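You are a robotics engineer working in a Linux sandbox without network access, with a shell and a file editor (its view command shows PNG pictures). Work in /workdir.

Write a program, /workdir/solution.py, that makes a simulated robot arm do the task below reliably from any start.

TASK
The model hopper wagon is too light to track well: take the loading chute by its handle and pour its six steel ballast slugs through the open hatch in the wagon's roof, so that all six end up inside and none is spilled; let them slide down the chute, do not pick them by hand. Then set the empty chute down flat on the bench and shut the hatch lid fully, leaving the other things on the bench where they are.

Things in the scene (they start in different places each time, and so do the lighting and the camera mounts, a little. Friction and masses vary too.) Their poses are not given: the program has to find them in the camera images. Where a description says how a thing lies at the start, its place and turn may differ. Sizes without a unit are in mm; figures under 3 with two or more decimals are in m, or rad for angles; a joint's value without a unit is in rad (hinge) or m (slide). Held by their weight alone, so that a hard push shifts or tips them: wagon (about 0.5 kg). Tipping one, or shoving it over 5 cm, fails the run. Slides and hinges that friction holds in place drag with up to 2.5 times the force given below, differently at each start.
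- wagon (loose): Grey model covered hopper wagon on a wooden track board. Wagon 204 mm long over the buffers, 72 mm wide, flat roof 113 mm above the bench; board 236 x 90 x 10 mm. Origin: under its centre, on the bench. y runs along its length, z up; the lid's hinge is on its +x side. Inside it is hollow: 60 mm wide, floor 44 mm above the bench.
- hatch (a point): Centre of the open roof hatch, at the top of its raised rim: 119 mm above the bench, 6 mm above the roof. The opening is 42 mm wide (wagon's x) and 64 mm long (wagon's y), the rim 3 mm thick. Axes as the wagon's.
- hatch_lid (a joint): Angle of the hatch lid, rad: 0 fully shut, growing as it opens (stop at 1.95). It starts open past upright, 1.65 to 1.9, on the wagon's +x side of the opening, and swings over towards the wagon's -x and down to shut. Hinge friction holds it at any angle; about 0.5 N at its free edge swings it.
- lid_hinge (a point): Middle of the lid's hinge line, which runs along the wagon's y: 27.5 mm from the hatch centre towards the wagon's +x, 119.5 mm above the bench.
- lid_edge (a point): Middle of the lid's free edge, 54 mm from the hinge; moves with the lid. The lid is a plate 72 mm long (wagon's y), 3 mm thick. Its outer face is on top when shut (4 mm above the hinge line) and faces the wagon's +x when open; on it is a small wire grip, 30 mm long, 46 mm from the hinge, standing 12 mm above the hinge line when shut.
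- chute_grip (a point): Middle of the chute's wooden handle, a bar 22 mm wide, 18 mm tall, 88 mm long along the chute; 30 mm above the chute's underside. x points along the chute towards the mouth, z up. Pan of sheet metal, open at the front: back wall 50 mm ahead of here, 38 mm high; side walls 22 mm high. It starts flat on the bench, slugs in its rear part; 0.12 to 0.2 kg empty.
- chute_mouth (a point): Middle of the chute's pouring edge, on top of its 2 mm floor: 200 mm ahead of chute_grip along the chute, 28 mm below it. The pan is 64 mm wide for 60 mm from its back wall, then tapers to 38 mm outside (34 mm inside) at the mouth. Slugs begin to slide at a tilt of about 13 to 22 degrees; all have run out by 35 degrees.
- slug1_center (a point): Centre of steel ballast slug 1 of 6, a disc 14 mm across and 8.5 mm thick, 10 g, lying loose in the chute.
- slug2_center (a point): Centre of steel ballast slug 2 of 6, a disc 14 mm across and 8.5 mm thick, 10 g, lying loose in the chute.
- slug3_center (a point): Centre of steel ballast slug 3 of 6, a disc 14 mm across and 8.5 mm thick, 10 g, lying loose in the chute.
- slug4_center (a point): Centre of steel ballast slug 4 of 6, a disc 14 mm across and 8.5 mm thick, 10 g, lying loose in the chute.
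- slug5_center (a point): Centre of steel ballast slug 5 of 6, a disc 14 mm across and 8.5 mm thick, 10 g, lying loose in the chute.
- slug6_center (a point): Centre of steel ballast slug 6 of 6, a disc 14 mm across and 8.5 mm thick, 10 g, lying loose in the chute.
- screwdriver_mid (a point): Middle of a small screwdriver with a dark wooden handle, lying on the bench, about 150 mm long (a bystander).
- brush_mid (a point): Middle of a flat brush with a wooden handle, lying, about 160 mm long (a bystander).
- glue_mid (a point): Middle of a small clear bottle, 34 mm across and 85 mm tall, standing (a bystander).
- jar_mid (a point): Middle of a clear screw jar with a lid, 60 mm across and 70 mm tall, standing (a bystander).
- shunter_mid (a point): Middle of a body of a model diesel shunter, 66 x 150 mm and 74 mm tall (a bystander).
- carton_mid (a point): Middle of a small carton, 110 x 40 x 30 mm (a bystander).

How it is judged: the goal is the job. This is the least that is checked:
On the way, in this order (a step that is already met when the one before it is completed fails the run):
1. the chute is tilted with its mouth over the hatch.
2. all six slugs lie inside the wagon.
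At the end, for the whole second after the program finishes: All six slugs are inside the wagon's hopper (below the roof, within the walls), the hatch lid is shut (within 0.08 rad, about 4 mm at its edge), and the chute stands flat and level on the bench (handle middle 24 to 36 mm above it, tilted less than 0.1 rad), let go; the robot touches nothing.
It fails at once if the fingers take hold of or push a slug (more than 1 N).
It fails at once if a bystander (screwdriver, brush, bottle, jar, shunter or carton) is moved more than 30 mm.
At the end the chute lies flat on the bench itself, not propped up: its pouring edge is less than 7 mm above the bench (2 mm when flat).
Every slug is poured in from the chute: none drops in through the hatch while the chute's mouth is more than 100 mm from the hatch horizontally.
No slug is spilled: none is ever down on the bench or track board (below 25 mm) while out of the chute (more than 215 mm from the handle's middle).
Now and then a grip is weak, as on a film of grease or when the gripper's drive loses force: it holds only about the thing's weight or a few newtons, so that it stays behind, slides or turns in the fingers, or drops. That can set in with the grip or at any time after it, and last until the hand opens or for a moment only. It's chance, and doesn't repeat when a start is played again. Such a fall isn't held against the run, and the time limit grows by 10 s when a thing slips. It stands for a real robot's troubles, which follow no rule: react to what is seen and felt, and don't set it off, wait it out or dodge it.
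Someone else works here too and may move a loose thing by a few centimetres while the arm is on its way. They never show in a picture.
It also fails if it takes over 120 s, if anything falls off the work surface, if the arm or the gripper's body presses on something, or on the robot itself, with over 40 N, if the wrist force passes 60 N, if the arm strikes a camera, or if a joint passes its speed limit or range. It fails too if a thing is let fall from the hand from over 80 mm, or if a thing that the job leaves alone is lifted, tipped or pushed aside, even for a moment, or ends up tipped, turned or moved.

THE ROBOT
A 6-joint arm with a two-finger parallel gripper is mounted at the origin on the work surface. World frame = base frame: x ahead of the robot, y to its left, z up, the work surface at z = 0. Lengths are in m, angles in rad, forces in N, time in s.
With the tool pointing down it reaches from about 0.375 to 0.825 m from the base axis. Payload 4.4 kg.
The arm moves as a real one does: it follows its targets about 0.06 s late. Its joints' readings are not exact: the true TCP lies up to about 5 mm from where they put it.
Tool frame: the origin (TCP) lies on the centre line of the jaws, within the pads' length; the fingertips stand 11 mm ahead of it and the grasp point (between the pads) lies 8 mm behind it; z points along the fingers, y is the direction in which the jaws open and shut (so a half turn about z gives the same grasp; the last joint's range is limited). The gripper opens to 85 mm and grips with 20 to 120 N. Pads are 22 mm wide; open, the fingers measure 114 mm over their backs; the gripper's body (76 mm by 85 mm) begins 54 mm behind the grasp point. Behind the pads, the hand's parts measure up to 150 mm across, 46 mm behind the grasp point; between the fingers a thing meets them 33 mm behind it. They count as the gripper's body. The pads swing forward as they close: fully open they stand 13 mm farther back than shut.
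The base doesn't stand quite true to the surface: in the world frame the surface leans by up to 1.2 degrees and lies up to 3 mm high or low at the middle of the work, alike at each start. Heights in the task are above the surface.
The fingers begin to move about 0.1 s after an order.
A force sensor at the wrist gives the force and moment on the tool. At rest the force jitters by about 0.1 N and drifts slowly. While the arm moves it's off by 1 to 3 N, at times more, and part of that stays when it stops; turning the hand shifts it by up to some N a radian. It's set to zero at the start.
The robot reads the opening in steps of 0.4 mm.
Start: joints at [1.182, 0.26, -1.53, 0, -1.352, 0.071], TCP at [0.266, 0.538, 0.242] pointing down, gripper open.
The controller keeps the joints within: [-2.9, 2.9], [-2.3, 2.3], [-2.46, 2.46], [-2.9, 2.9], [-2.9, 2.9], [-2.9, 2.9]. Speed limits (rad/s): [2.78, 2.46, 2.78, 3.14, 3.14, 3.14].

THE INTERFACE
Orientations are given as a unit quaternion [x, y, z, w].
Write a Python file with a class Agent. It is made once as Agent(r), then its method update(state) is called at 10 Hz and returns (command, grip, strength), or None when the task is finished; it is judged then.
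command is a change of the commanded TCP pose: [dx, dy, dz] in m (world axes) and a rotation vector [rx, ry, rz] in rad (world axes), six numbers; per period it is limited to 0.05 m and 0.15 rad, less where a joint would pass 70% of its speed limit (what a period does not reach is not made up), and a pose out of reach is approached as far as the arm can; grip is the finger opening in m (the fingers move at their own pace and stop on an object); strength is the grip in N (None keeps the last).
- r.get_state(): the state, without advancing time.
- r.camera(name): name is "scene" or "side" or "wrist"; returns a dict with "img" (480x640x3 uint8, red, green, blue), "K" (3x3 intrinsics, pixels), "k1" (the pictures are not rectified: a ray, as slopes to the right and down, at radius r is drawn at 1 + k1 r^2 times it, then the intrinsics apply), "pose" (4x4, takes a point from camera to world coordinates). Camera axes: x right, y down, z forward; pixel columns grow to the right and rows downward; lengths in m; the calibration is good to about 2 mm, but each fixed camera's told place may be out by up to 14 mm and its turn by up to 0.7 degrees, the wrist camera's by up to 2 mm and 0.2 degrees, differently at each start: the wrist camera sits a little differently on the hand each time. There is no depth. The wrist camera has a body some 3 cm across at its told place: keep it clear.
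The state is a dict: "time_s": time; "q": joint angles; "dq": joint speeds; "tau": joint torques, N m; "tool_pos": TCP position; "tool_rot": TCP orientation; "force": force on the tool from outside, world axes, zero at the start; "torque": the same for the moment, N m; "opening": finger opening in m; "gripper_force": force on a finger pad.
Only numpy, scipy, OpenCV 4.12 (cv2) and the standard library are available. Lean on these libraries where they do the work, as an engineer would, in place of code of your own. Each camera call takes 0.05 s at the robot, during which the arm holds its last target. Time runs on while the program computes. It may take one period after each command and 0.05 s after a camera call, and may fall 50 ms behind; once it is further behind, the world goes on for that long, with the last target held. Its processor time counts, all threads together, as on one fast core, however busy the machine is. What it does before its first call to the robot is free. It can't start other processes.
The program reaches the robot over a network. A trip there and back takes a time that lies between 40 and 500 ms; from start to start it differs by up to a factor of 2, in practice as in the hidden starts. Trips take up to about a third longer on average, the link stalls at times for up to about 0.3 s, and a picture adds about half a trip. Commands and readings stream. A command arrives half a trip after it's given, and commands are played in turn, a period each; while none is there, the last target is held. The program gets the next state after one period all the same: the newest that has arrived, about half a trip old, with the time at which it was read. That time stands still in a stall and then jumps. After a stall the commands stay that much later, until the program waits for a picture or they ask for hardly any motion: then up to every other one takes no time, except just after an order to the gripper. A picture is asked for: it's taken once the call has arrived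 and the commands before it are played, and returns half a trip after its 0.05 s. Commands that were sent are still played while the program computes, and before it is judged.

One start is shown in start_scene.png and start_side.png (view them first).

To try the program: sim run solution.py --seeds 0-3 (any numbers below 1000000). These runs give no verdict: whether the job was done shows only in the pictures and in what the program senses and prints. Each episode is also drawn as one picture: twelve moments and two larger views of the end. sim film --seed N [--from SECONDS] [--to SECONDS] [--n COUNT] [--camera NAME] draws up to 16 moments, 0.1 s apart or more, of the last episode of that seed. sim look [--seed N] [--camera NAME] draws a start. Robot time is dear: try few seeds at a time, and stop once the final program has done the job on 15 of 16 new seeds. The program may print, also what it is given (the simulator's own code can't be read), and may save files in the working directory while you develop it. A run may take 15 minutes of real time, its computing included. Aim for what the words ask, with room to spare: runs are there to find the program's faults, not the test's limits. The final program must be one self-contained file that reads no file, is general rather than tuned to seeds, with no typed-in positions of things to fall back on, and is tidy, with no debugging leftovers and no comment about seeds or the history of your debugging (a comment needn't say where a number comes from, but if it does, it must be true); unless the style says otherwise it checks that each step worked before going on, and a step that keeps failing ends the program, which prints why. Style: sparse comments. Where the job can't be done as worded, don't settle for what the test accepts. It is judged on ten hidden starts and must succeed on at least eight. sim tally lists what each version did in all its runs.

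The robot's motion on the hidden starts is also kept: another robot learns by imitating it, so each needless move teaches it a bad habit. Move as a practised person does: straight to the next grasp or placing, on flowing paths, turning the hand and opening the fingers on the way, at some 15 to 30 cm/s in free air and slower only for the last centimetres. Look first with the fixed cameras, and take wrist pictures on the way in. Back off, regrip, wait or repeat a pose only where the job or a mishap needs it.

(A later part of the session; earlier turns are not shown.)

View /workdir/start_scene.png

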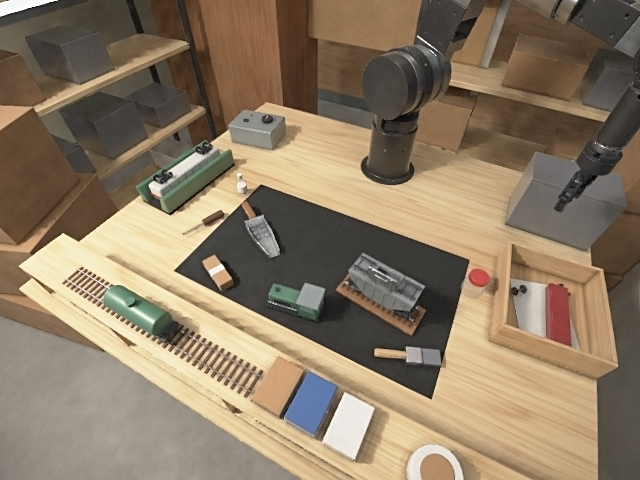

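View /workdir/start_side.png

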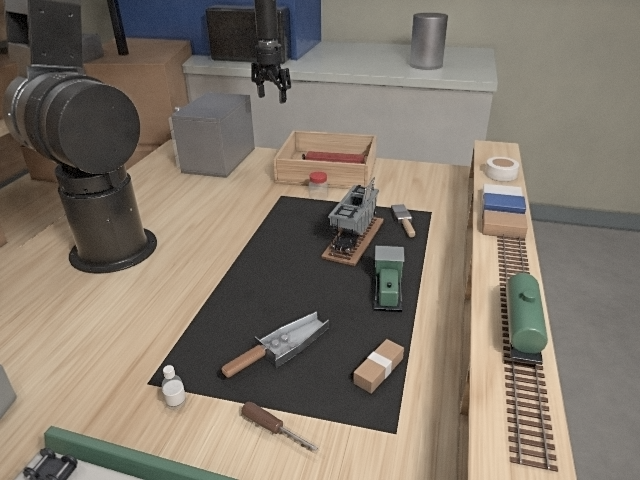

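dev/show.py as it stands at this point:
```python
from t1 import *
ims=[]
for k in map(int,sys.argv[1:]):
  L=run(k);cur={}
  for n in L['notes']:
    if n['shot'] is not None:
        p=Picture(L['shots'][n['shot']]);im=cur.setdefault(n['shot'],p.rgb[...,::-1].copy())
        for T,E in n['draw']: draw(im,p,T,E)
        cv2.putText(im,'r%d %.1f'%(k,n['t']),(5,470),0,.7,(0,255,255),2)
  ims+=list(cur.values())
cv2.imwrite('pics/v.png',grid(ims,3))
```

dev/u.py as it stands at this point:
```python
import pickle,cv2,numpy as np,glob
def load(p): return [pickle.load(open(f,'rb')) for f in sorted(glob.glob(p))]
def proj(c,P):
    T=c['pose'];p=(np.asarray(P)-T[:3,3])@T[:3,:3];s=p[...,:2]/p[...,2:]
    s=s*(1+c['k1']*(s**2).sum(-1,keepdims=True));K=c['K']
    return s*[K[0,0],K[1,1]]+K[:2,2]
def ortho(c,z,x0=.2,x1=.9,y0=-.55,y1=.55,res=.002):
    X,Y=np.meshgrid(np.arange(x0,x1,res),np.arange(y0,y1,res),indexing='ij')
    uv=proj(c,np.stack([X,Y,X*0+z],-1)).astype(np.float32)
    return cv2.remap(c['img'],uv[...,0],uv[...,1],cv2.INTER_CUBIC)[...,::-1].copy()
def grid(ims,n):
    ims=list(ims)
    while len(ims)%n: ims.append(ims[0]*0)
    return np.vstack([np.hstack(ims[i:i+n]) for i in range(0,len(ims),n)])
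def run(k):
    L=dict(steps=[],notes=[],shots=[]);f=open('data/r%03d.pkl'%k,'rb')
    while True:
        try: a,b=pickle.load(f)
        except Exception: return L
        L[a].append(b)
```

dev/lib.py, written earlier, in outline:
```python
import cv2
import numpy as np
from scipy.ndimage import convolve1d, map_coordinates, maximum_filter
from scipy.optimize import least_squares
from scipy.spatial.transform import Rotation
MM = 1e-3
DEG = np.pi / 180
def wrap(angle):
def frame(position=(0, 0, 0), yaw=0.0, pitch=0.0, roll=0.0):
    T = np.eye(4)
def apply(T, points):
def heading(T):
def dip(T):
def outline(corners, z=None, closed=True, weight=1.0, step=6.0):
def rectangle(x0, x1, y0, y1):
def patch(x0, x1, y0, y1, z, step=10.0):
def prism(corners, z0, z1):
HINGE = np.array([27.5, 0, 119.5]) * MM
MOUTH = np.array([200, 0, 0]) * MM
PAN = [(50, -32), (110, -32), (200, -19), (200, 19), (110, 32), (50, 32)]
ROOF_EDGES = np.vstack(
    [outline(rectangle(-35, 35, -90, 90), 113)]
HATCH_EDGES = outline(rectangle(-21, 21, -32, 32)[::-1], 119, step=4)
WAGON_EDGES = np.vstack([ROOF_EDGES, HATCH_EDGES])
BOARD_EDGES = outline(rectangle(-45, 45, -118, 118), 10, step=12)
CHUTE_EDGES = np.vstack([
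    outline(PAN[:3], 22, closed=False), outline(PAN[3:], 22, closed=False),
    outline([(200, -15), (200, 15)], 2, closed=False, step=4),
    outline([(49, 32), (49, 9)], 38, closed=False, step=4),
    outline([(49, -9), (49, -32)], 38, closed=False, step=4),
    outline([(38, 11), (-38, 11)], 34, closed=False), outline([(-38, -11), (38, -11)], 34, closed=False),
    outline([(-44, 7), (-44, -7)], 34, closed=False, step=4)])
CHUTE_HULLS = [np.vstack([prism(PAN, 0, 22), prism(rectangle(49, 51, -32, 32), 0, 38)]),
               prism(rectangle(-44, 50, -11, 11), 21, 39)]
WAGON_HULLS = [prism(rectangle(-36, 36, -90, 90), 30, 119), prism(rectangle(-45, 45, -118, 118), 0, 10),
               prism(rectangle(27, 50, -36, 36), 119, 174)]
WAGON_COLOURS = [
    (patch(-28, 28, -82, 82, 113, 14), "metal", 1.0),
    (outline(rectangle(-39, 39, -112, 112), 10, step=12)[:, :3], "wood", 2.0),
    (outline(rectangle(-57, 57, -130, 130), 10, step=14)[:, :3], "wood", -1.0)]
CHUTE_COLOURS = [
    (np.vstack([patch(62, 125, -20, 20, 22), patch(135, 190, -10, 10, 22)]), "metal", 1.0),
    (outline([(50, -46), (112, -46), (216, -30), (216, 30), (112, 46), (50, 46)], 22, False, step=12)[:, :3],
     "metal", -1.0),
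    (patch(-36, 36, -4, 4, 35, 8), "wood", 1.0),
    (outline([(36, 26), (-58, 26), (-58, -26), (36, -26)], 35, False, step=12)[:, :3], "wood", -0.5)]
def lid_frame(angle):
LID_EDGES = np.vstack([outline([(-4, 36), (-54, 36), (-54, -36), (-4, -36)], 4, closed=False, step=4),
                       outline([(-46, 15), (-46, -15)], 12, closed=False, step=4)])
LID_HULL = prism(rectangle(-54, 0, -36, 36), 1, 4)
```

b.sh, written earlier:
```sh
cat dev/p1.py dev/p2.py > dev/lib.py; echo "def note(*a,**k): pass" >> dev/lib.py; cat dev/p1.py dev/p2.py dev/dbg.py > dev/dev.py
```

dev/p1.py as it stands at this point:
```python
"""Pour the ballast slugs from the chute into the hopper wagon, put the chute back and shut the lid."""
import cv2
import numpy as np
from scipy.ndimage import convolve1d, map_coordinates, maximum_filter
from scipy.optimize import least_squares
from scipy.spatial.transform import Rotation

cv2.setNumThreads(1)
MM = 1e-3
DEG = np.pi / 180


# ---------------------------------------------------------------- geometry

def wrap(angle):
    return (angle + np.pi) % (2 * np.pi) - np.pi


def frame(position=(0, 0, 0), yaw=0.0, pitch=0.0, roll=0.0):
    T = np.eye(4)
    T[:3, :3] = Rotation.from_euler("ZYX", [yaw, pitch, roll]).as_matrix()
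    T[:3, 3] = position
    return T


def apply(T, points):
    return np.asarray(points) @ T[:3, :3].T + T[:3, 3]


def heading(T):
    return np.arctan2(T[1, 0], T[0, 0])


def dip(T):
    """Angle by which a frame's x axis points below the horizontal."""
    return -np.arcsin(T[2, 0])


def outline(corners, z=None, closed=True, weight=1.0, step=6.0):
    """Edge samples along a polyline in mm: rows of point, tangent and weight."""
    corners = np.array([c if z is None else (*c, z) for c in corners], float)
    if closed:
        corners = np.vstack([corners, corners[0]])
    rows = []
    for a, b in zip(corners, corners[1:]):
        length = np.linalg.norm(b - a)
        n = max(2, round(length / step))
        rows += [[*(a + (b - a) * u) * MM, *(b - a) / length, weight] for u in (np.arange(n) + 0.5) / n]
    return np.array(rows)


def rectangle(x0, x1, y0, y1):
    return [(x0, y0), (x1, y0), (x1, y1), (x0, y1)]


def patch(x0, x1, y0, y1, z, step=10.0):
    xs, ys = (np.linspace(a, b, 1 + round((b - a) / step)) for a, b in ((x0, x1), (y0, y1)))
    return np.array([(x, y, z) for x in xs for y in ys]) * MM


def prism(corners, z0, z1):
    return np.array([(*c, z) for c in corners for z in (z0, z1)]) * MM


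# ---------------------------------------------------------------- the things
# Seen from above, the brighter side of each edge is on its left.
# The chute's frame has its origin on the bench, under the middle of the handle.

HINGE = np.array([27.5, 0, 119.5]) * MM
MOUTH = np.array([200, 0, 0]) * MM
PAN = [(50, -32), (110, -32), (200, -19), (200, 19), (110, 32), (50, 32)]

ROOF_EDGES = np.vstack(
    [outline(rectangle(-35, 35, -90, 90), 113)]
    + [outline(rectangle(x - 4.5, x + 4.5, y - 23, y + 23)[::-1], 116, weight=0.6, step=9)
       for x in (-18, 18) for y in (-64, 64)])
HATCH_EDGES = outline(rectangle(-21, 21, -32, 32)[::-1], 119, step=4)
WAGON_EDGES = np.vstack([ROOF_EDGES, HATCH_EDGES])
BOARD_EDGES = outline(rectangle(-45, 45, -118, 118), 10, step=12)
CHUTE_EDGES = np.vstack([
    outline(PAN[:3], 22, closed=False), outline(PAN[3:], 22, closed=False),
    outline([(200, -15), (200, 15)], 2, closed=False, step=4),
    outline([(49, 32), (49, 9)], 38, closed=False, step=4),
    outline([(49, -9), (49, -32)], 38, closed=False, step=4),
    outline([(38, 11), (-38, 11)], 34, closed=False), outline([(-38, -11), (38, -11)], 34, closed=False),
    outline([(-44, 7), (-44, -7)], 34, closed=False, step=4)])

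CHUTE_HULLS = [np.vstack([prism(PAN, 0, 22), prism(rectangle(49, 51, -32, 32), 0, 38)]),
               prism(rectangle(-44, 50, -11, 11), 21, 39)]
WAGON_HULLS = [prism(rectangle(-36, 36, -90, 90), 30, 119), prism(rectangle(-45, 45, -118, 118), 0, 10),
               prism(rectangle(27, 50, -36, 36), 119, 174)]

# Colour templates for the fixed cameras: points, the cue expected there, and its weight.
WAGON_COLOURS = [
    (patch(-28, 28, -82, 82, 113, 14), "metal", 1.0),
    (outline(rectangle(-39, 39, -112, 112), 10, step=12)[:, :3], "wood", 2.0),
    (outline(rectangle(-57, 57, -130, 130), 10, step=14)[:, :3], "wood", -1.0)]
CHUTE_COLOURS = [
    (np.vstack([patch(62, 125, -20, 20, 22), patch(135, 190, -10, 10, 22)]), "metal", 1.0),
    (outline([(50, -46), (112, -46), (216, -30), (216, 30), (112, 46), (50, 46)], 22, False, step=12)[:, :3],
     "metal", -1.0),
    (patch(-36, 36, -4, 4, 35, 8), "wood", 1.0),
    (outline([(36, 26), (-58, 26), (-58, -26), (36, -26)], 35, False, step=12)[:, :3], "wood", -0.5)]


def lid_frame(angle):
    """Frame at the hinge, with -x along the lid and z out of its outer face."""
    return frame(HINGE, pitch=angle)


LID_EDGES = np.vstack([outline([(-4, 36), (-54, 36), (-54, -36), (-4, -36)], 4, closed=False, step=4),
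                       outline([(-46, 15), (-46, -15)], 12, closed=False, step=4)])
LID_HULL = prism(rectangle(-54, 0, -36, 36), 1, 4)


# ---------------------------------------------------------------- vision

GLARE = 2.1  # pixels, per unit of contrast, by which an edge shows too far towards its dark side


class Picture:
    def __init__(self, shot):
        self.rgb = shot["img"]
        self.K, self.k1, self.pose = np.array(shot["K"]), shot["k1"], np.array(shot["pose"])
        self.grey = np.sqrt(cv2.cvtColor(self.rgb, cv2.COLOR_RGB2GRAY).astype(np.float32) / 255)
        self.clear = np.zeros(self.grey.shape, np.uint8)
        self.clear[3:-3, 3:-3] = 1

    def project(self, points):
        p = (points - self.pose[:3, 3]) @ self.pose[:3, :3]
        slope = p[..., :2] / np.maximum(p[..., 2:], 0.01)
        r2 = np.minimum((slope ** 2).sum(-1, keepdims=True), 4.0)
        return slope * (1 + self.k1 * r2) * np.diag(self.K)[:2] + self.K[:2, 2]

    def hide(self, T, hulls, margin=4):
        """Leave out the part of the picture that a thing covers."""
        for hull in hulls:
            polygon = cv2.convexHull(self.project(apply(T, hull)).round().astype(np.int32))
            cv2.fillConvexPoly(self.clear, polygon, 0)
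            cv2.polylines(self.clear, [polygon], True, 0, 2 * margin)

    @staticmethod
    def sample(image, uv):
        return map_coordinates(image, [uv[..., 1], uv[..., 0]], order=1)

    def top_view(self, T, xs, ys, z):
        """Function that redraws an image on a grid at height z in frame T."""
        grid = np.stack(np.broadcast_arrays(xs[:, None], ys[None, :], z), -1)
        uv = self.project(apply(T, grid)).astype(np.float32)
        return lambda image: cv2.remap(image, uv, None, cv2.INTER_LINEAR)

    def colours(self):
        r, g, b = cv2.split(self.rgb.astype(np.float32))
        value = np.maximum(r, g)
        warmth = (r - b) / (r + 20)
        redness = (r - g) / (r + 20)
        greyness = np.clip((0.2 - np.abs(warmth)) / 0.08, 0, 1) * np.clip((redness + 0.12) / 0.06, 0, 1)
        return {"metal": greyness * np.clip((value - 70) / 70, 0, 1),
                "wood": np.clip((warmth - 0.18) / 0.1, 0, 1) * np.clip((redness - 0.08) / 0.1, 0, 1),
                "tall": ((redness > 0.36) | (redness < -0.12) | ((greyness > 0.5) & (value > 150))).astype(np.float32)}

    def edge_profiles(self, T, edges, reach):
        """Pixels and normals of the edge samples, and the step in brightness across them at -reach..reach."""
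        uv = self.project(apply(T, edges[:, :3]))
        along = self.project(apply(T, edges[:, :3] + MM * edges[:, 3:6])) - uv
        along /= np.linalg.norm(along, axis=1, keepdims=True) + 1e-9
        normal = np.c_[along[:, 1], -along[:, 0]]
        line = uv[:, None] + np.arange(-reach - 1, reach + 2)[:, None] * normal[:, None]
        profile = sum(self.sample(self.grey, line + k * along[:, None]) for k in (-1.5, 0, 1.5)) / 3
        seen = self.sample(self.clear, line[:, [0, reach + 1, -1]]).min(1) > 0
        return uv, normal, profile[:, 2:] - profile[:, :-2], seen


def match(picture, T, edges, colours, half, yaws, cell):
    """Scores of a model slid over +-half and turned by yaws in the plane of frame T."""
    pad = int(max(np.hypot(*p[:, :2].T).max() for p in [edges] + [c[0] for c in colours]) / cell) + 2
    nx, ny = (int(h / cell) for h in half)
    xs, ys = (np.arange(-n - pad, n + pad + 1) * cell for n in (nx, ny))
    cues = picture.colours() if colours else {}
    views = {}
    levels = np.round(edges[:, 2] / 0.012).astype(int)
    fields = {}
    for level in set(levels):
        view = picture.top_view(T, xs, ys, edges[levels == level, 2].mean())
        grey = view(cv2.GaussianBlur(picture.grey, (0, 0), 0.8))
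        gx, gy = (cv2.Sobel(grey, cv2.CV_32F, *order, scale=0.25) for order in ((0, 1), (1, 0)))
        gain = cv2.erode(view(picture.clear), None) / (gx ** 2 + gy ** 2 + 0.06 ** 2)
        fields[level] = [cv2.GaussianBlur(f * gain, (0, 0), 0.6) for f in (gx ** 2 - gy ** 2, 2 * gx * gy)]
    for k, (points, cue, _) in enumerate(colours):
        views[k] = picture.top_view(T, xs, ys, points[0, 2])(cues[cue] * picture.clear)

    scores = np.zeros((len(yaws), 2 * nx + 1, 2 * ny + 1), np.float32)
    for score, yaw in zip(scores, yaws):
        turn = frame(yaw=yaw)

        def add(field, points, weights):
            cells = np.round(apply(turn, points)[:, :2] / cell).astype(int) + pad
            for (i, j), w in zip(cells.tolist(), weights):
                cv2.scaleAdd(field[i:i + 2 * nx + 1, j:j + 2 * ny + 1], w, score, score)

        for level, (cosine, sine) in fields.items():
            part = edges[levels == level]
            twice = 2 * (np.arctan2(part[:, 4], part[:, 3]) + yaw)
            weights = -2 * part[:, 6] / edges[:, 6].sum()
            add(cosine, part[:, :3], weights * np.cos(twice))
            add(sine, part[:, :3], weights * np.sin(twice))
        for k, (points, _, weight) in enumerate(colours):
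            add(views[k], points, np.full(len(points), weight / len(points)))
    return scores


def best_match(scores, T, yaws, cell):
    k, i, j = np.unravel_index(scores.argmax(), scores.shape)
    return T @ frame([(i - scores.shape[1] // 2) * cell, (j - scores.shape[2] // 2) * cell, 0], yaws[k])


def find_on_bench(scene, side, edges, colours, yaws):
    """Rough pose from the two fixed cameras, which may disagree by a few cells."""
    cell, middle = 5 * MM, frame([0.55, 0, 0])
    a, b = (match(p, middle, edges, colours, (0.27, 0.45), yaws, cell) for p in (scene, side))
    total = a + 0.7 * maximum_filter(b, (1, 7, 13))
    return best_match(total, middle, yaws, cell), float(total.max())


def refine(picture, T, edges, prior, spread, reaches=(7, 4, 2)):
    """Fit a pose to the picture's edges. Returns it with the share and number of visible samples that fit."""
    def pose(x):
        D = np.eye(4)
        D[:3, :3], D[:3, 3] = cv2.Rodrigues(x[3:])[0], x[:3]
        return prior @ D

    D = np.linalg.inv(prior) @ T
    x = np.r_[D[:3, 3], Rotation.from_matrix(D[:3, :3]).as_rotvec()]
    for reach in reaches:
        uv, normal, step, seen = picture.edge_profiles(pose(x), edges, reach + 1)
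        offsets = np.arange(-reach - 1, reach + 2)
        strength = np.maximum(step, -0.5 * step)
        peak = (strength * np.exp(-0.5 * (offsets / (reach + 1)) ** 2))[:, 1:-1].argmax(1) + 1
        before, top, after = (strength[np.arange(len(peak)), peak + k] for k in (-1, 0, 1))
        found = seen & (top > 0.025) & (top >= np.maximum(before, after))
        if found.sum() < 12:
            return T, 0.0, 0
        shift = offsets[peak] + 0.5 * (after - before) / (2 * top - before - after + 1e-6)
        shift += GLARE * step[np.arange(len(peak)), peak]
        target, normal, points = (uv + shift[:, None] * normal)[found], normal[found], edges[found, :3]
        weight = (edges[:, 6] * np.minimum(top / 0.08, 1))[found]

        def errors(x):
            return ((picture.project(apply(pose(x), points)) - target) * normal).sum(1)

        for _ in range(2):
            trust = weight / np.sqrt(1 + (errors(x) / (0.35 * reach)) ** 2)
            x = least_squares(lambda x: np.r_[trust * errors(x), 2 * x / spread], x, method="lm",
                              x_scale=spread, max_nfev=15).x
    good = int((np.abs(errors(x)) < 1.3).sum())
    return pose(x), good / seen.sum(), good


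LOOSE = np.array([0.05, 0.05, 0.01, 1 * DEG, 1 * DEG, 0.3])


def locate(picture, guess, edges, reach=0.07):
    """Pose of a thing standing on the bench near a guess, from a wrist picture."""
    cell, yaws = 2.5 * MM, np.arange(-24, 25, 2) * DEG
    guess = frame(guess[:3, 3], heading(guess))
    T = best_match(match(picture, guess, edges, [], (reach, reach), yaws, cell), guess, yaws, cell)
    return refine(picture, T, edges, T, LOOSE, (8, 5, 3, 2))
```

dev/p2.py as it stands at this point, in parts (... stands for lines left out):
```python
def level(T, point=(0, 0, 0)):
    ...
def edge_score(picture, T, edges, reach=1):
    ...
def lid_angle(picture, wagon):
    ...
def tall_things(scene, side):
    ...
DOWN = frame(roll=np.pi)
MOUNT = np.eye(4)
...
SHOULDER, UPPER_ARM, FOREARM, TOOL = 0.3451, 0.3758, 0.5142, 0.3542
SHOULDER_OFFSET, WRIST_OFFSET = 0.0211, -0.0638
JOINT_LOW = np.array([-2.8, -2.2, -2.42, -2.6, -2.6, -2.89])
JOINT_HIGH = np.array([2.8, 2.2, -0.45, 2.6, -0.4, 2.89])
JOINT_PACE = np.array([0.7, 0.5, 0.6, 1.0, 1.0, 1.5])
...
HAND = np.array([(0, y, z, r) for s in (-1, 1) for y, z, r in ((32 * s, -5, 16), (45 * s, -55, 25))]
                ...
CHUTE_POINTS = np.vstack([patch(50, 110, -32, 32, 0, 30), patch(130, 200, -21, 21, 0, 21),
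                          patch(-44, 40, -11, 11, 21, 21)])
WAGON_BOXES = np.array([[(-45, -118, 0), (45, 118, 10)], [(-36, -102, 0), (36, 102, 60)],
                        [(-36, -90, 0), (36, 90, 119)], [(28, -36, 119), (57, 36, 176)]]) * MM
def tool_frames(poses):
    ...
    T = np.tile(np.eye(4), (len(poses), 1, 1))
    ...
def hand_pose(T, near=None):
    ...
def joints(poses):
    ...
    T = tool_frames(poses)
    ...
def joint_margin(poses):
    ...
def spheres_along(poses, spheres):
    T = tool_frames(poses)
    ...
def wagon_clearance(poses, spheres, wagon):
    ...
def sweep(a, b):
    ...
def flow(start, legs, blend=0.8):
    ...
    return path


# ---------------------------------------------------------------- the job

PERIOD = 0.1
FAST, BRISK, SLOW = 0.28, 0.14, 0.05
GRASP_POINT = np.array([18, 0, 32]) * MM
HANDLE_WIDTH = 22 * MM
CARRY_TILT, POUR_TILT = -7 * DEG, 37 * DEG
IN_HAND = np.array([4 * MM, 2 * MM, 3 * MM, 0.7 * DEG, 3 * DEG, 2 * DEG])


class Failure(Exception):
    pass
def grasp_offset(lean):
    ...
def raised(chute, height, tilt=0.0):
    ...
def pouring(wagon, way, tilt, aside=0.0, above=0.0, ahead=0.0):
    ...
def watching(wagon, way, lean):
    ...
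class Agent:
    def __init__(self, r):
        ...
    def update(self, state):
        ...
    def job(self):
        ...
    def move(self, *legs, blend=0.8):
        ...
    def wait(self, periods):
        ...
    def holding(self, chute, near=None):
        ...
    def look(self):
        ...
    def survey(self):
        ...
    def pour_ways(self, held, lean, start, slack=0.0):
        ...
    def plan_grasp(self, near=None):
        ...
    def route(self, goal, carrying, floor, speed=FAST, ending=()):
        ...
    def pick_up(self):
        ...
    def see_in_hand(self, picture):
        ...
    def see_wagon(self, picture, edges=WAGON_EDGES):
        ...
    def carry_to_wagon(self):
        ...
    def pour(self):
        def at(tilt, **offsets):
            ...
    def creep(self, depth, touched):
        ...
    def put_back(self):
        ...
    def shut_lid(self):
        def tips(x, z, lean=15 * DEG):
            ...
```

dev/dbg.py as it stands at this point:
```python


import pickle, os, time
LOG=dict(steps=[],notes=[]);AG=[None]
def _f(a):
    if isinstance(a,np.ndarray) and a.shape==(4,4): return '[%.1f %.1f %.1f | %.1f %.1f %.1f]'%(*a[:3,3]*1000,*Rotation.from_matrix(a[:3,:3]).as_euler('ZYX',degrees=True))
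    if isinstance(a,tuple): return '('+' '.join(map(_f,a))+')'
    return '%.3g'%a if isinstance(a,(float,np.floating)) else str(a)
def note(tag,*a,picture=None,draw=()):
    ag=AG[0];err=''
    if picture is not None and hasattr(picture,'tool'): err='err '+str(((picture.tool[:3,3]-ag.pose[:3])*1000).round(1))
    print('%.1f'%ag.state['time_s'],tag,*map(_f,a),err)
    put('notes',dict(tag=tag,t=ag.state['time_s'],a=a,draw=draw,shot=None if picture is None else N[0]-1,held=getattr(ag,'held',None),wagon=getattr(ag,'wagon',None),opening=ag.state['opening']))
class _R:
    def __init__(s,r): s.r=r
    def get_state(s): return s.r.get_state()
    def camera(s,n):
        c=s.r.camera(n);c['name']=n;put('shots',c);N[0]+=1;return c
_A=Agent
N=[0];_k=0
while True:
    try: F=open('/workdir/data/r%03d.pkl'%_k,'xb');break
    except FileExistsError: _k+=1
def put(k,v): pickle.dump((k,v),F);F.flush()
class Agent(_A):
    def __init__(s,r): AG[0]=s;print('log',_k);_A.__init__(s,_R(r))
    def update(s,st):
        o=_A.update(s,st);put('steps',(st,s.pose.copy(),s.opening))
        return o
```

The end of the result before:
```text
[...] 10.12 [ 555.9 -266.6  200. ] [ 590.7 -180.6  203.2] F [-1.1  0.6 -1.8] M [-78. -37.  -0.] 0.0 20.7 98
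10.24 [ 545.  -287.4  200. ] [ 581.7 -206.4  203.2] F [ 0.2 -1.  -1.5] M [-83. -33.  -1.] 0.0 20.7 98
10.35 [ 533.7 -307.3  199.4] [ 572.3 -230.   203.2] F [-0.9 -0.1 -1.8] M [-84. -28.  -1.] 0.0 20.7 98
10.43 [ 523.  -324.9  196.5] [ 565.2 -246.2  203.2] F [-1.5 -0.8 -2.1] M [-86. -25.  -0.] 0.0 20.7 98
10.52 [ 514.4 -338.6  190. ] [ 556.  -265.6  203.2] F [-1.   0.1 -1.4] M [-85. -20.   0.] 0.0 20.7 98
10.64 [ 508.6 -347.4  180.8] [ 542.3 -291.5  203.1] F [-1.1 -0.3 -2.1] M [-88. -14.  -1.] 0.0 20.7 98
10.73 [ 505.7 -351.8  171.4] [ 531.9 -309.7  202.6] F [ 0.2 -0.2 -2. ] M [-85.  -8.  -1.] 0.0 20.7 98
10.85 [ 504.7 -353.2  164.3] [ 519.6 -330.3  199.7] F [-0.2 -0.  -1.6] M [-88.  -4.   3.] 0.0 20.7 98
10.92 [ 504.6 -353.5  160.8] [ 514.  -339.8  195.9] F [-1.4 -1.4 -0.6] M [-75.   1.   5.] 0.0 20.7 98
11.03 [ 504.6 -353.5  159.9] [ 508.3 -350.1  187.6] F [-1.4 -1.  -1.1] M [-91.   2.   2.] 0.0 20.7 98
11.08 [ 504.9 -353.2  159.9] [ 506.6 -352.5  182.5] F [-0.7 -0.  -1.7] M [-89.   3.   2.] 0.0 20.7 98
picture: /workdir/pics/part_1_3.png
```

```bash
cd /workdir; python3 dev/show.py 2
```

View /workdir/pics/part_1_3.png

View /workdir/pics/v.png

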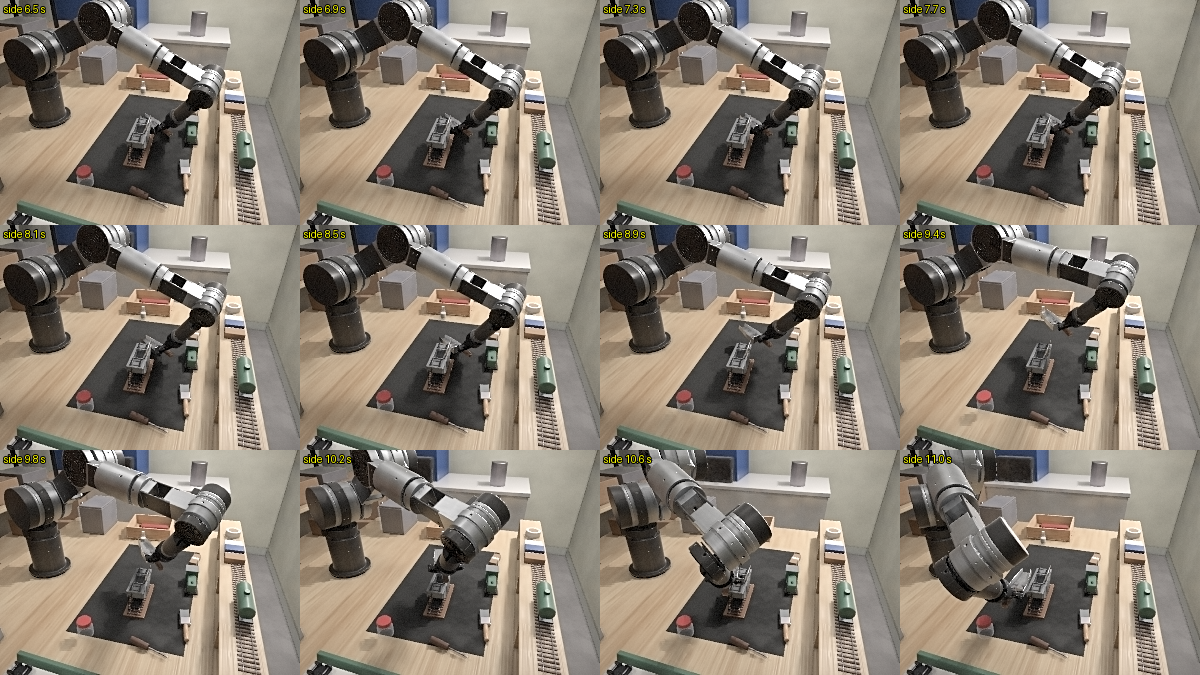

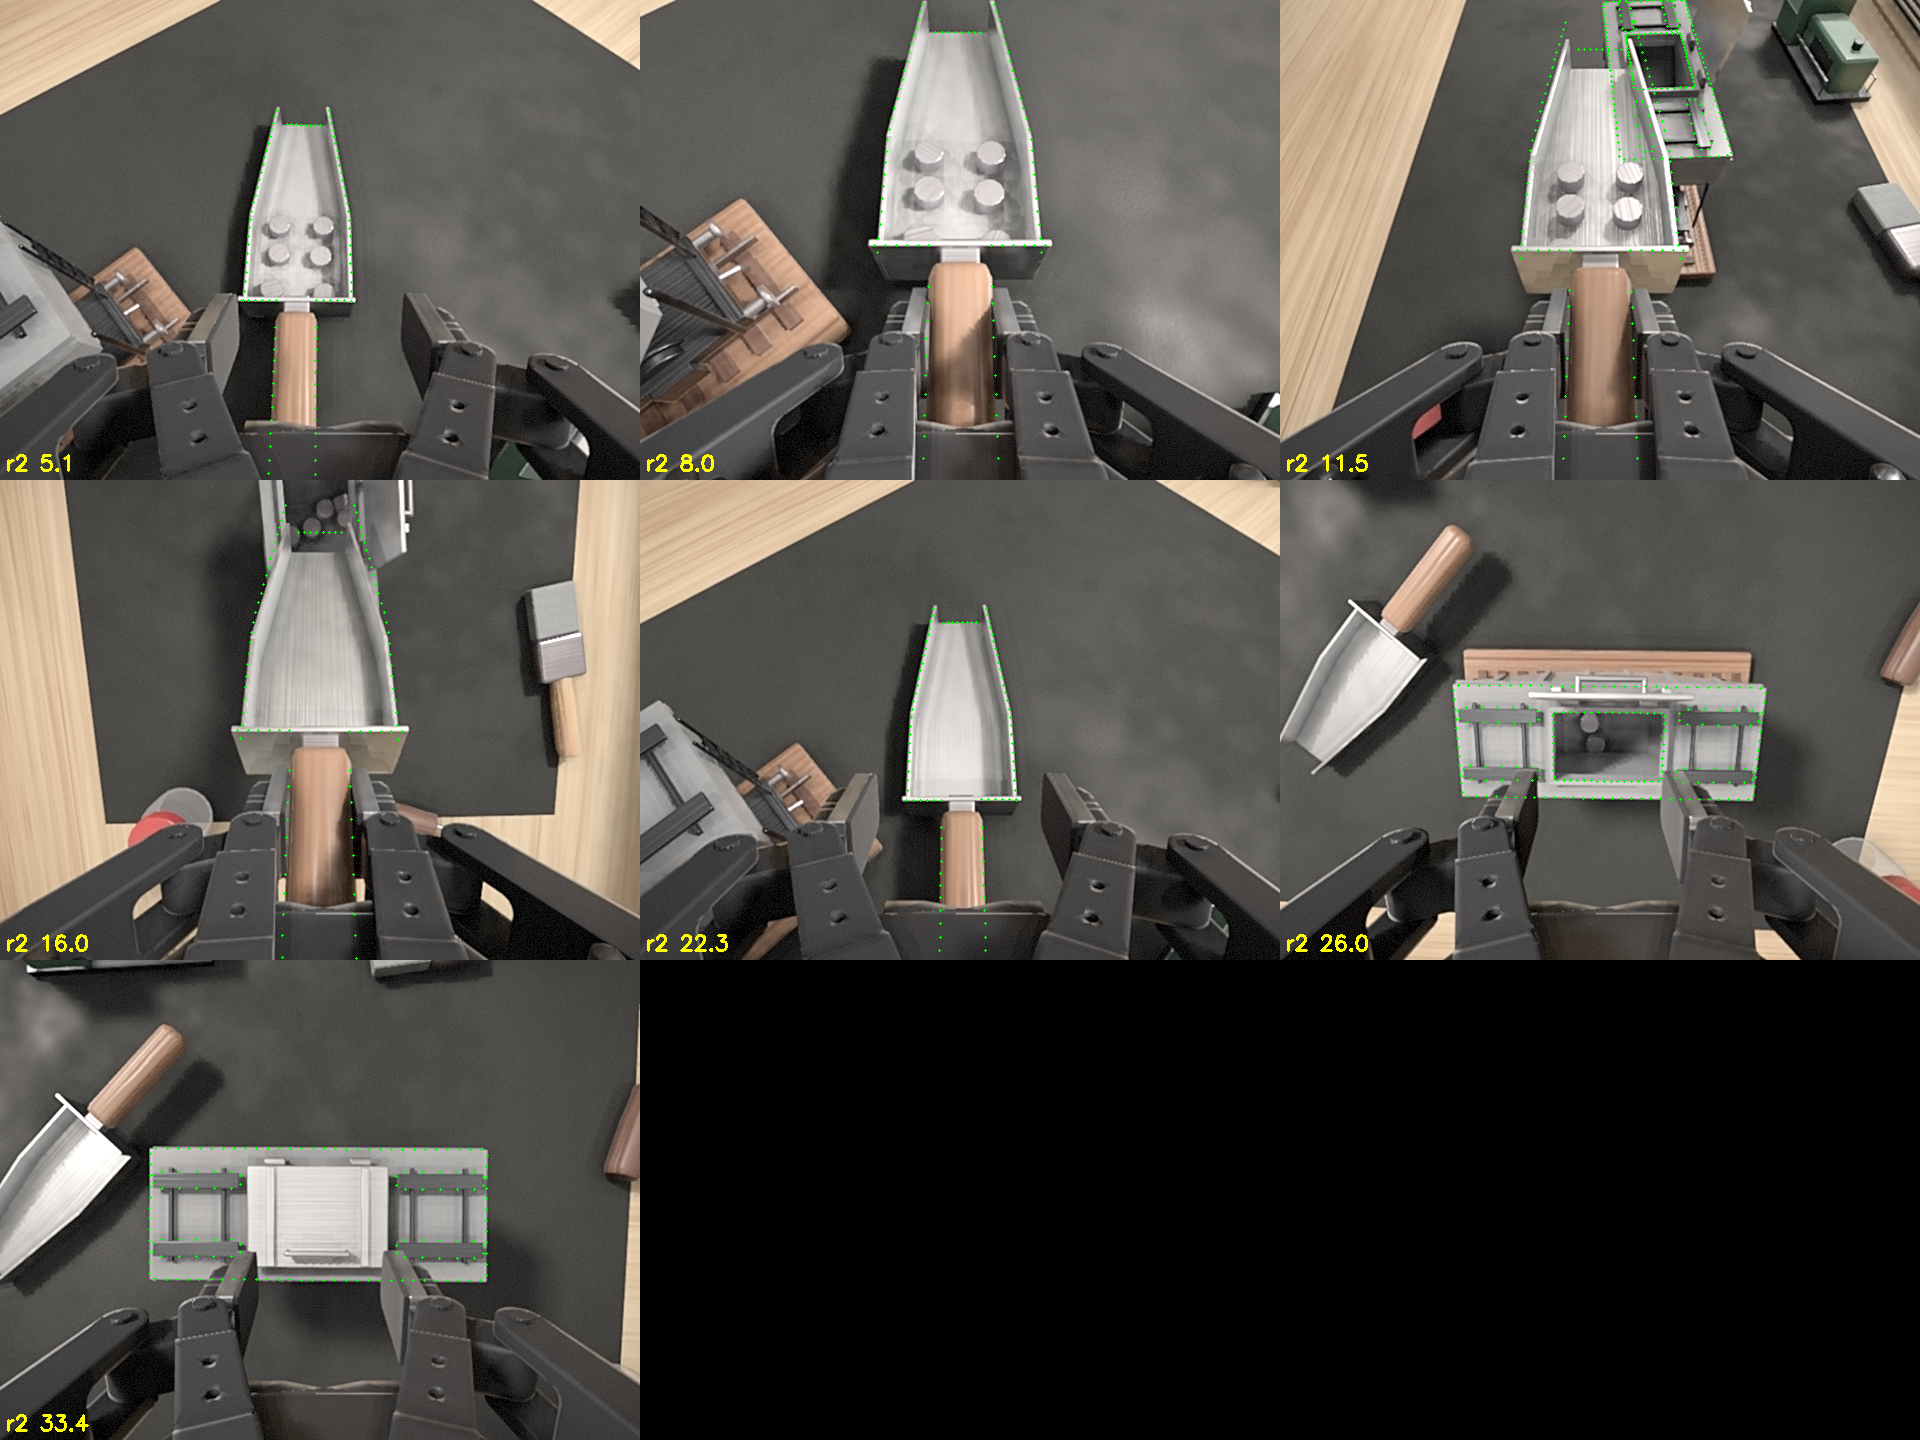

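```bash
cd /workdir; python3 - <<'E'
s=open('dev/p1.py').read()
s=s.replace("from scipy.optimize import least_squares\n","")
a=s.index("def match(picture")
s=s[:a]+'''def match(picture, T, edges, colours, half, yaws, cell, signed=0.0):
    """Scores of a model slid over +-half and turned by yaws in the plane of frame T."""
    pad = int(max(np.hypot(*p[:, :2].T).max() for p in [edges] + [c[0] for c in colours]) / cell) + 2
    nx, ny = (int(h / cell) for h in half)
    xs, ys = (np.arange(-n - pad, n + pad + 1) * cell for n in (nx, ny))
    smooth = cv2.GaussianBlur(picture.grey, (0, 0), 0.8)
    levels = np.round(edges[:, 2] / 0.012).astype(int)
    slopes = {}
    for level in set(levels):
        view = picture.top_view(T, xs, ys, edges[levels == level, 2].mean())
        gx, gy = (cv2.Sobel(view(smooth), cv2.CV_32F, *order, scale=0.25) for order in ((0, 1), (1, 0)))
        gain = cv2.erode(view(picture.clear), None) / np.sqrt(gx ** 2 + gy ** 2 + 0.06 ** 2)
        gx, gy = gx * gain, gy * gain
        fields = [gx ** 2 - gy ** 2, 2 * gx * gy] + ([gx, gy] if signed else [])
        slopes[level] = [cv2.GaussianBlur(field, (0, 0), 0.6) for field in fields]
    cues = picture.colours() if colours else {}
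    tints = [picture.top_view(T, xs, ys, points[0, 2])(cues[cue] * picture.clear) for points, cue, _ in colours]

    scores = np.zeros((len(yaws), 2 * nx + 1, 2 * ny + 1), np.float32)
    for score, yaw in zip(scores, yaws):
        terms = [(tint, points, np.full(len(points), weight / len(points)))
                 for tint, (points, _, weight) in zip(tints, colours)]
        for level, fields in slopes.items():
            part = edges[levels == level]
            left = np.arctan2(part[:, 4], part[:, 3]) + yaw + np.pi / 2
            shares = [np.cos(2 * left), np.sin(2 * left), signed * np.cos(left), signed * np.sin(left)]
            terms += [(f, part[:, :3], 2 * s * part[:, 6] / edges[:, 6].sum()) for f, s in zip(fields, shares)]
        turn = frame(yaw=yaw)
        for field, points, weights in terms:
            cells = np.round(apply(turn, points)[:, :2] / cell).astype(int) + pad
            for (i, j), weight in zip(cells.tolist(), weights.tolist()):
                cv2.scaleAdd(field[i:i + 2 * nx + 1, j:j + 2 * ny + 1], weight, score, score)
    return scores


def best_matches(scores, T, yaws, cell, count=1):
    peaks = np.argwhere(scores == maximum_filter(scores, 3))
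    peaks = peaks[np.argsort(-scores[tuple(peaks.T)])[:count]]
    return [T @ frame([(i - scores.shape[1] // 2) * cell, (j - scores.shape[2] // 2) * cell, 0], yaws[k])
            for k, i, j in peaks]


def find_on_bench(pictures, edges, colours, around, half, yaws):
    """Rough pose and its score, from the scene camera and if given the side camera, which may be a few cells out."""
    cell = 5 * MM
    total, *others = (match(picture, around, edges, colours, half, yaws, cell) for picture in pictures)
    for scores in others:
        total += 0.7 * maximum_filter(scores, (1, 7, 13))
    k, i, j = np.unravel_index(total.argmax(), total.shape)
    offset = [(i - total.shape[1] // 2) * cell, (j - total.shape[2] // 2) * cell, 0]
    return around @ frame(offset, yaws[k]), total.max() / (1 + 0.7 * len(others))


def shifted(T, twist):
    D = np.eye(4)
    D[:3, :3], D[:3, 3] = cv2.Rodrigues(twist[3:])[0], twist[:3]
    return T @ D


def refine(picture, prior, edges, spread, reaches=(6, 4, 2, 2)):
    """Fit a pose to the picture's edges. Returns it with the number and share of visible samples that fit."""
    twist = np.zeros(6)
    for reach in reaches:
        uv, normal, step, seen = picture.edge_profiles(shifted(prior, twist), edges, reach + 1)
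        offsets, rows = np.arange(-reach - 1, reach + 2), np.arange(len(edges))
        strength = np.maximum(step, -0.4 * step)
        peak = (strength * np.exp(-0.5 * (offsets / (reach + 1)) ** 2))[:, 1:-1].argmax(1) + 1
        before, top, after = (strength[rows, peak + k] for k in (-1, 0, 1))
        found = seen & (top > 0.02) & (top >= np.maximum(before, after))
        if found.sum() < 12:
            return Fit(prior, 0, 0.0)
        shift = offsets[peak] + 0.5 * (after - before) / (2 * top - before - after + 1e-6) + GLARE * step[rows, peak]
        target, normal, points = (uv + shift[:, None] * normal)[found], normal[found], edges[found, :3]
        weight = (edges[:, 6] * np.minimum(top / 0.08, 1))[found]

        def errors(x):
            return ((picture.project(apply(shifted(prior, x), points)) - target) * normal).sum(1)

        for _ in range(3):
            error = errors(twist)
            slope = np.stack([errors(twist + 1e-5 * axis) - error for axis in np.eye(6)], 1) / 1e-5
            trust = weight / np.sqrt(1 + (error / (0.3 * reach)) ** 2)
            twist = twist - np.linalg.lstsq(np.vstack([trust[:, None] * slope, np.diag(1.5 / spread)]),
                                            np.r_[trust * error, 1.5 * twist / spread], rcond=None)[0]
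    good = int((np.abs(errors(twist)) < 1.0).sum())
    return Fit(shifted(prior, twist), good, good / seen.sum())


def locate(picture, guess, edges, reach=0.065):
    """Fit of a thing standing on the bench near a guess, from a wrist picture."""
    cell, yaws = 2.5 * MM, np.arange(-24, 25, 2) * DEG
    guess = frame(guess[:3, 3], heading(guess))
    scores = match(picture, guess, edges, [], (reach, reach), yaws, cell, signed=1.5)
    spread = np.array([0.05, 0.05, 0.01, 1 * DEG, 1 * DEG, 0.3])
    fits = [refine(picture, T, edges, spread) for T in best_matches(scores, guess, yaws, cell, 4)]
    return max(fits, key=lambda fit: fit.count)


def locate_in_hand(picture, guess):
    """Fit of the held chute, which may have turned or slid between the pads since the guess."""
    spread = np.array([4 * MM, 2 * MM, 3 * MM, 0.7 * DEG, 3 * DEG, 2 * DEG])
    fits = []
    for slide, sink in ((0, 0), (0, 6), (10, 0), (10, 8), (-10, 0), (20, 4)):
        for pitch in (0, 4, 8, 13, 19, 26, 34, -5):
            start = guess @ frame(GRASP_POINT + [slide * MM, 0, -sink * MM], pitch=pitch * DEG) @ frame(-GRASP_POINT)
            fits.append(refine(picture, start, CHUTE_EDGES, spread, (12, 7, 4, 2, 2)))
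            if fits[-1].share > 0.75 and fits[-1].count > 25:
                return fits[-1]
        if max(fit.share for fit in fits) > 0.6:
            break
    return max(fits, key=lambda fit: fit.count)
'''
s=s.replace("import cv2\n","from collections import namedtuple\n\nimport cv2\n",1).replace("\n\nclass Picture:",'Fit = namedtuple("Fit", "pose count share")\n\n\nclass Picture:').replace("dark side\n\nFit","dark side\nFit")
s=s.replace("PAN = [","GRASP_POINT = np.array([18, 0, 31]) * MM\nPAN = [")
open('dev/p1.py','w').write(s)
s=open('dev/p2.py').read().replace("GRASP_POINT = np.array([18, 0, 32]) * MM\n","")
open('dev/p2.py','w').write(s)
E
sh dev/b.sh; cat > dev/t5.py <<'E'
from u import *
from lib import *
import sys,time
def f(a): return '[%.1f %.1f %.1f | %.1f %.1f %.1f]'%(*a[:3,3]*1000,*Rotation.from_matrix(a[:3,:3]).as_euler('ZYX',degrees=True))
def pic(shot,opening):
    class R:
        camera=lambda s,n:shot
        get_state=lambda s:dict(opening=opening)
    a=Agent.__new__(Agent);a.robot=R();return a.look()
if __name__=='__main__':
 for k in map(int,sys.argv[1:]):
  L=run(k);P={};W=L['notes'][0]['a'][0];C=L['notes'][0]['a'][1];nw=0;print(k,f(W))
  for n in L['notes']:
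    if n['tag']=='plan': held=grasp_offset(n['a'][0]*DEG);h0=held
    if n['shot'] is None: continue
    p=P.setdefault(n['shot'],pic(L['shots'][n['shot']],n['opening']));t=time.process_time()
    if n['tag']=='hand':
        r=locate_in_hand(p,p.tool@held);held=np.linalg.inv(p.tool)@r.pose;p.hide(r.pose,CHUTE_HULLS);o=np.linalg.inv(h0)@held
    elif n['tag']=='wagon':
        r=locate(p,W,WAGON_EDGES if nw<2 else ROOF_EDGES);nw+=1;o=level(r.pose,[0,0,.119])
    elif n['tag'] in('chute','placed'): r=locate(p,C,CHUTE_EDGES);o=r.pose
    else: continue
    print('  ',n['tag'],f(o),r.count,round(r.share,2),round(time.process_time()-t,2),np.round(lid_angle(p,r.pose),2) if n['tag']=='wagon' else '')
E
python3 dev/t5.py 0 1 2 3 4 5 6
```

```text
0 [520.0 50.0 0.0 | -15.0 0.0 0.0]
   chute [663.4 -206.9 0.3 | 164.9 1.0 -0.0] 76 1.0 0.08 
   hand [-1.9 -1.2 -4.0 | -0.1 4.1 0.0] 46 0.92 0.01 
   hand [-2.0 -1.5 -3.7 | 0.2 4.2 0.2] 44 0.88 0.01 
   wagon [527.8 48.1 -4.9 | -16.4 0.0 0.0] 74 0.79 0.08 [0.02 0.78]
   hand [-1.7 -1.3 -4.1 | 0.0 3.8 0.2] 47 0.94 0.01 
   hand [-2.3 -1.4 -4.2 | 0.1 4.6 0.3] 45 0.9 0.01 
   placed [650.8 -231.2 -1.0 | 144.7 0.9 0.2] 80 0.98 0.09 
   wagon [527.8 46.2 -2.1 | -17.0 0.0 0.0] 113 0.69 0.08 [1.64 0.84]
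   wagon [527.8 46.4 -1.9 | -17.0 0.0 0.0] 83 0.64 0.07 [0.   0.73]
1 [645.0 220.0 0.0 | -15.0 0.0 0.0]
   chute [450.1 -81.0 -3.5 | -19.2 -0.4 -0.0] 77 0.94 0.07 
   hand [-0.5 -1.1 -1.4 | 0.4 0.2 0.0] 41 0.98 0.01 
   hand [-0.5 -1.4 -1.8 | 0.6 0.4 0.0] 39 0.93 0.01 
   wagon [644.4 204.6 -4.0 | -14.3 0.0 0.0] 63 0.72 0.08 [0.06 0.73]
   hand [-0.7 -1.1 -3.1 | -0.2 1.5 0.0] 44 0.96 0.01 
   placed [450.3 -81.7 -3.9 | -19.1 -0.5 0.1] 70 0.85 0.07 
   wagon [643.4 204.1 -2.3 | -14.5 0.0 0.0] 133 0.76 0.08 [0.53 0.79]
   wagon [643.2 204.7 -2.3 | -14.3 0.0 0.0] 54 0.43 0.07 [0.   0.87]
2 [575.0 -155.0 0.0 | 5.0 0.0 0.0]
   chute [640.3 -1.8 -0.8 | 139.5 1.1 0.2] 70 0.96 0.07 
   hand [-1.1 -0.9 0.8 | 0.1 1.4 0.1] 64 0.91 0.01 
   hand [-5.2 -0.9 2.0 | 0.0 8.0 0.1] 61 0.87 0.01 
   wagon [549.6 -137.5 -1.6 | 2.7 0.0 0.0] 72 0.68 0.08 [0.   0.78]
   hand [-5.7 -0.9 2.6 | 0.0 8.8 0.0] 53 0.76 0.01 
   placed [642.3 -2.8 -0.9 | 140.0 1.1 0.1] 65 0.93 0.07 
   wagon [549.5 -140.1 -0.2 | 2.3 0.0 0.0] 127 0.78 0.08 [1.73 0.75]
   wagon [548.8 -140.5 -0.3 | 2.2 0.0 0.0] 68 0.56 0.07 [0.   0.92]
3 [570.0 70.0 0.0 | -15.0 0.0 0.0]
   chute [630.5 -88.7 -2.0 | -106.8 0.1 0.3] 69 0.96 0.07 
   hand [-0.2 -0.7 -1.3 | -0.0 0.6 0.0] 39 0.98 0.01 
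   hand [-0.1 -0.7 -1.5 | -0.0 0.5 0.0] 35 0.88 0.01 
   wagon [580.1 69.3 -1.1 | -14.7 0.0 0.0] 68 0.76 0.08 [0.04 0.52]
   hand [-0.9 -0.9 -1.2 | 0.1 1.8 0.0] 33 0.79 0.01 
   placed [630.1 -89.5 -2.5 | -106.9 -0.0 0.3] 71 0.99 0.07 
   wagon [581.6 68.8 -3.3 | -14.9 0.0 0.0] 133 0.77 0.08 [0.47 0.64]
   wagon [582.0 69.6 -2.7 | -14.7 0.0 0.0] 79 0.63 0.07 [0.  0.9]
4 [595.0 -105.0 0.0 | 15.0 0.0 0.0]
   chute [639.3 246.6 -1.4 | -114.8 0.2 0.3] 73 0.94 0.11 
   hand [0.0 0.9 -1.1 | -0.3 0.3 0.3] 56 0.82 0.02 
   hand [0.2 1.0 -1.7 | -0.4 0.3 0.5] 62 0.91 0.02 
   wagon [579.5 -113.6 0.6 | 15.4 0.0 0.0] 68 0.74 0.14 [1.85 0.55]
   hand [2.5 0.1 -7.1 | -0.4 -0.8 0.6] 58 0.83 0.02 
   placed [638.6 245.7 -1.4 | -114.6 0.2 0.4] 68 0.92 0.13 
   wagon [618.0 -101.8 3.4 | 15.3 0.0 0.0] 53 0.35 0.15 [1.94 0.47]
   wagon [614.1 -83.5 0.0 | 14.7 0.0 0.0] 11 0.5 0.11 [1.97 0.52]
5 [610.0 -270.0 0.0 | -5.0 0.0 0.0]
   chute [564.1 327.2 -4.4 | -67.2 -0.2 0.2] 67 0.97 0.12 
   hand [-0.3 -1.1 -1.4 | -0.3 0.2 0.1] 38 1.0 0.02 
   hand [-0.2 -1.1 -1.9 | -0.3 0.0 0.1] 33 0.87 0.02 
   wagon [599.1 -268.9 0.9 | -7.9 0.0 0.0] 42 0.66 0.14 [0.18 0.36]
   hand [-1.4 -1.1 -2.5 | -0.2 1.9 0.2] 32 0.84 0.02 
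   placed [563.7 326.7 -4.3 | -66.2 -0.2 0.1] 68 0.97 0.13 
   wagon [602.3 -267.8 -0.7 | -7.9 0.0 0.0] 117 0.67 0.14 [1.82 0.75]
   wagon [601.7 -268.8 2.4 | -7.8 0.0 0.0] 70 0.58 0.12 [0.32 0.61]
6 [570.0 245.0 0.0 | -5.0 0.0 0.0]
   chute [671.0 -145.3 1.2 | 98.1 0.9 -0.1] 70 0.97 0.11 
   hand [-0.8 -1.6 0.6 | 0.2 1.1 -0.1] 55 0.81 0.02 
   hand [-0.8 -1.7 0.7 | 0.2 1.2 -0.2] 59 0.87 0.02 
   wagon [563.8 241.4 -5.1 | -4.4 0.0 0.0] 88 0.72 0.12 [1.7  0.55]
   hand [-1.3 -1.6 0.9 | 0.1 2.1 -0.1] 57 0.81 0.02 
   placed [669.6 -144.3 1.2 | 98.1 0.9 0.0] 69 0.95 0.12 
   wagon [564.7 237.9 -2.3 | -4.8 0.0 0.0] 152 0.85 0.12 [1.64 0.68]
   wagon [563.5 239.0 -1.8 | -4.8 0.0 0.0] 66 0.55 0.1 [0. 1.]
```

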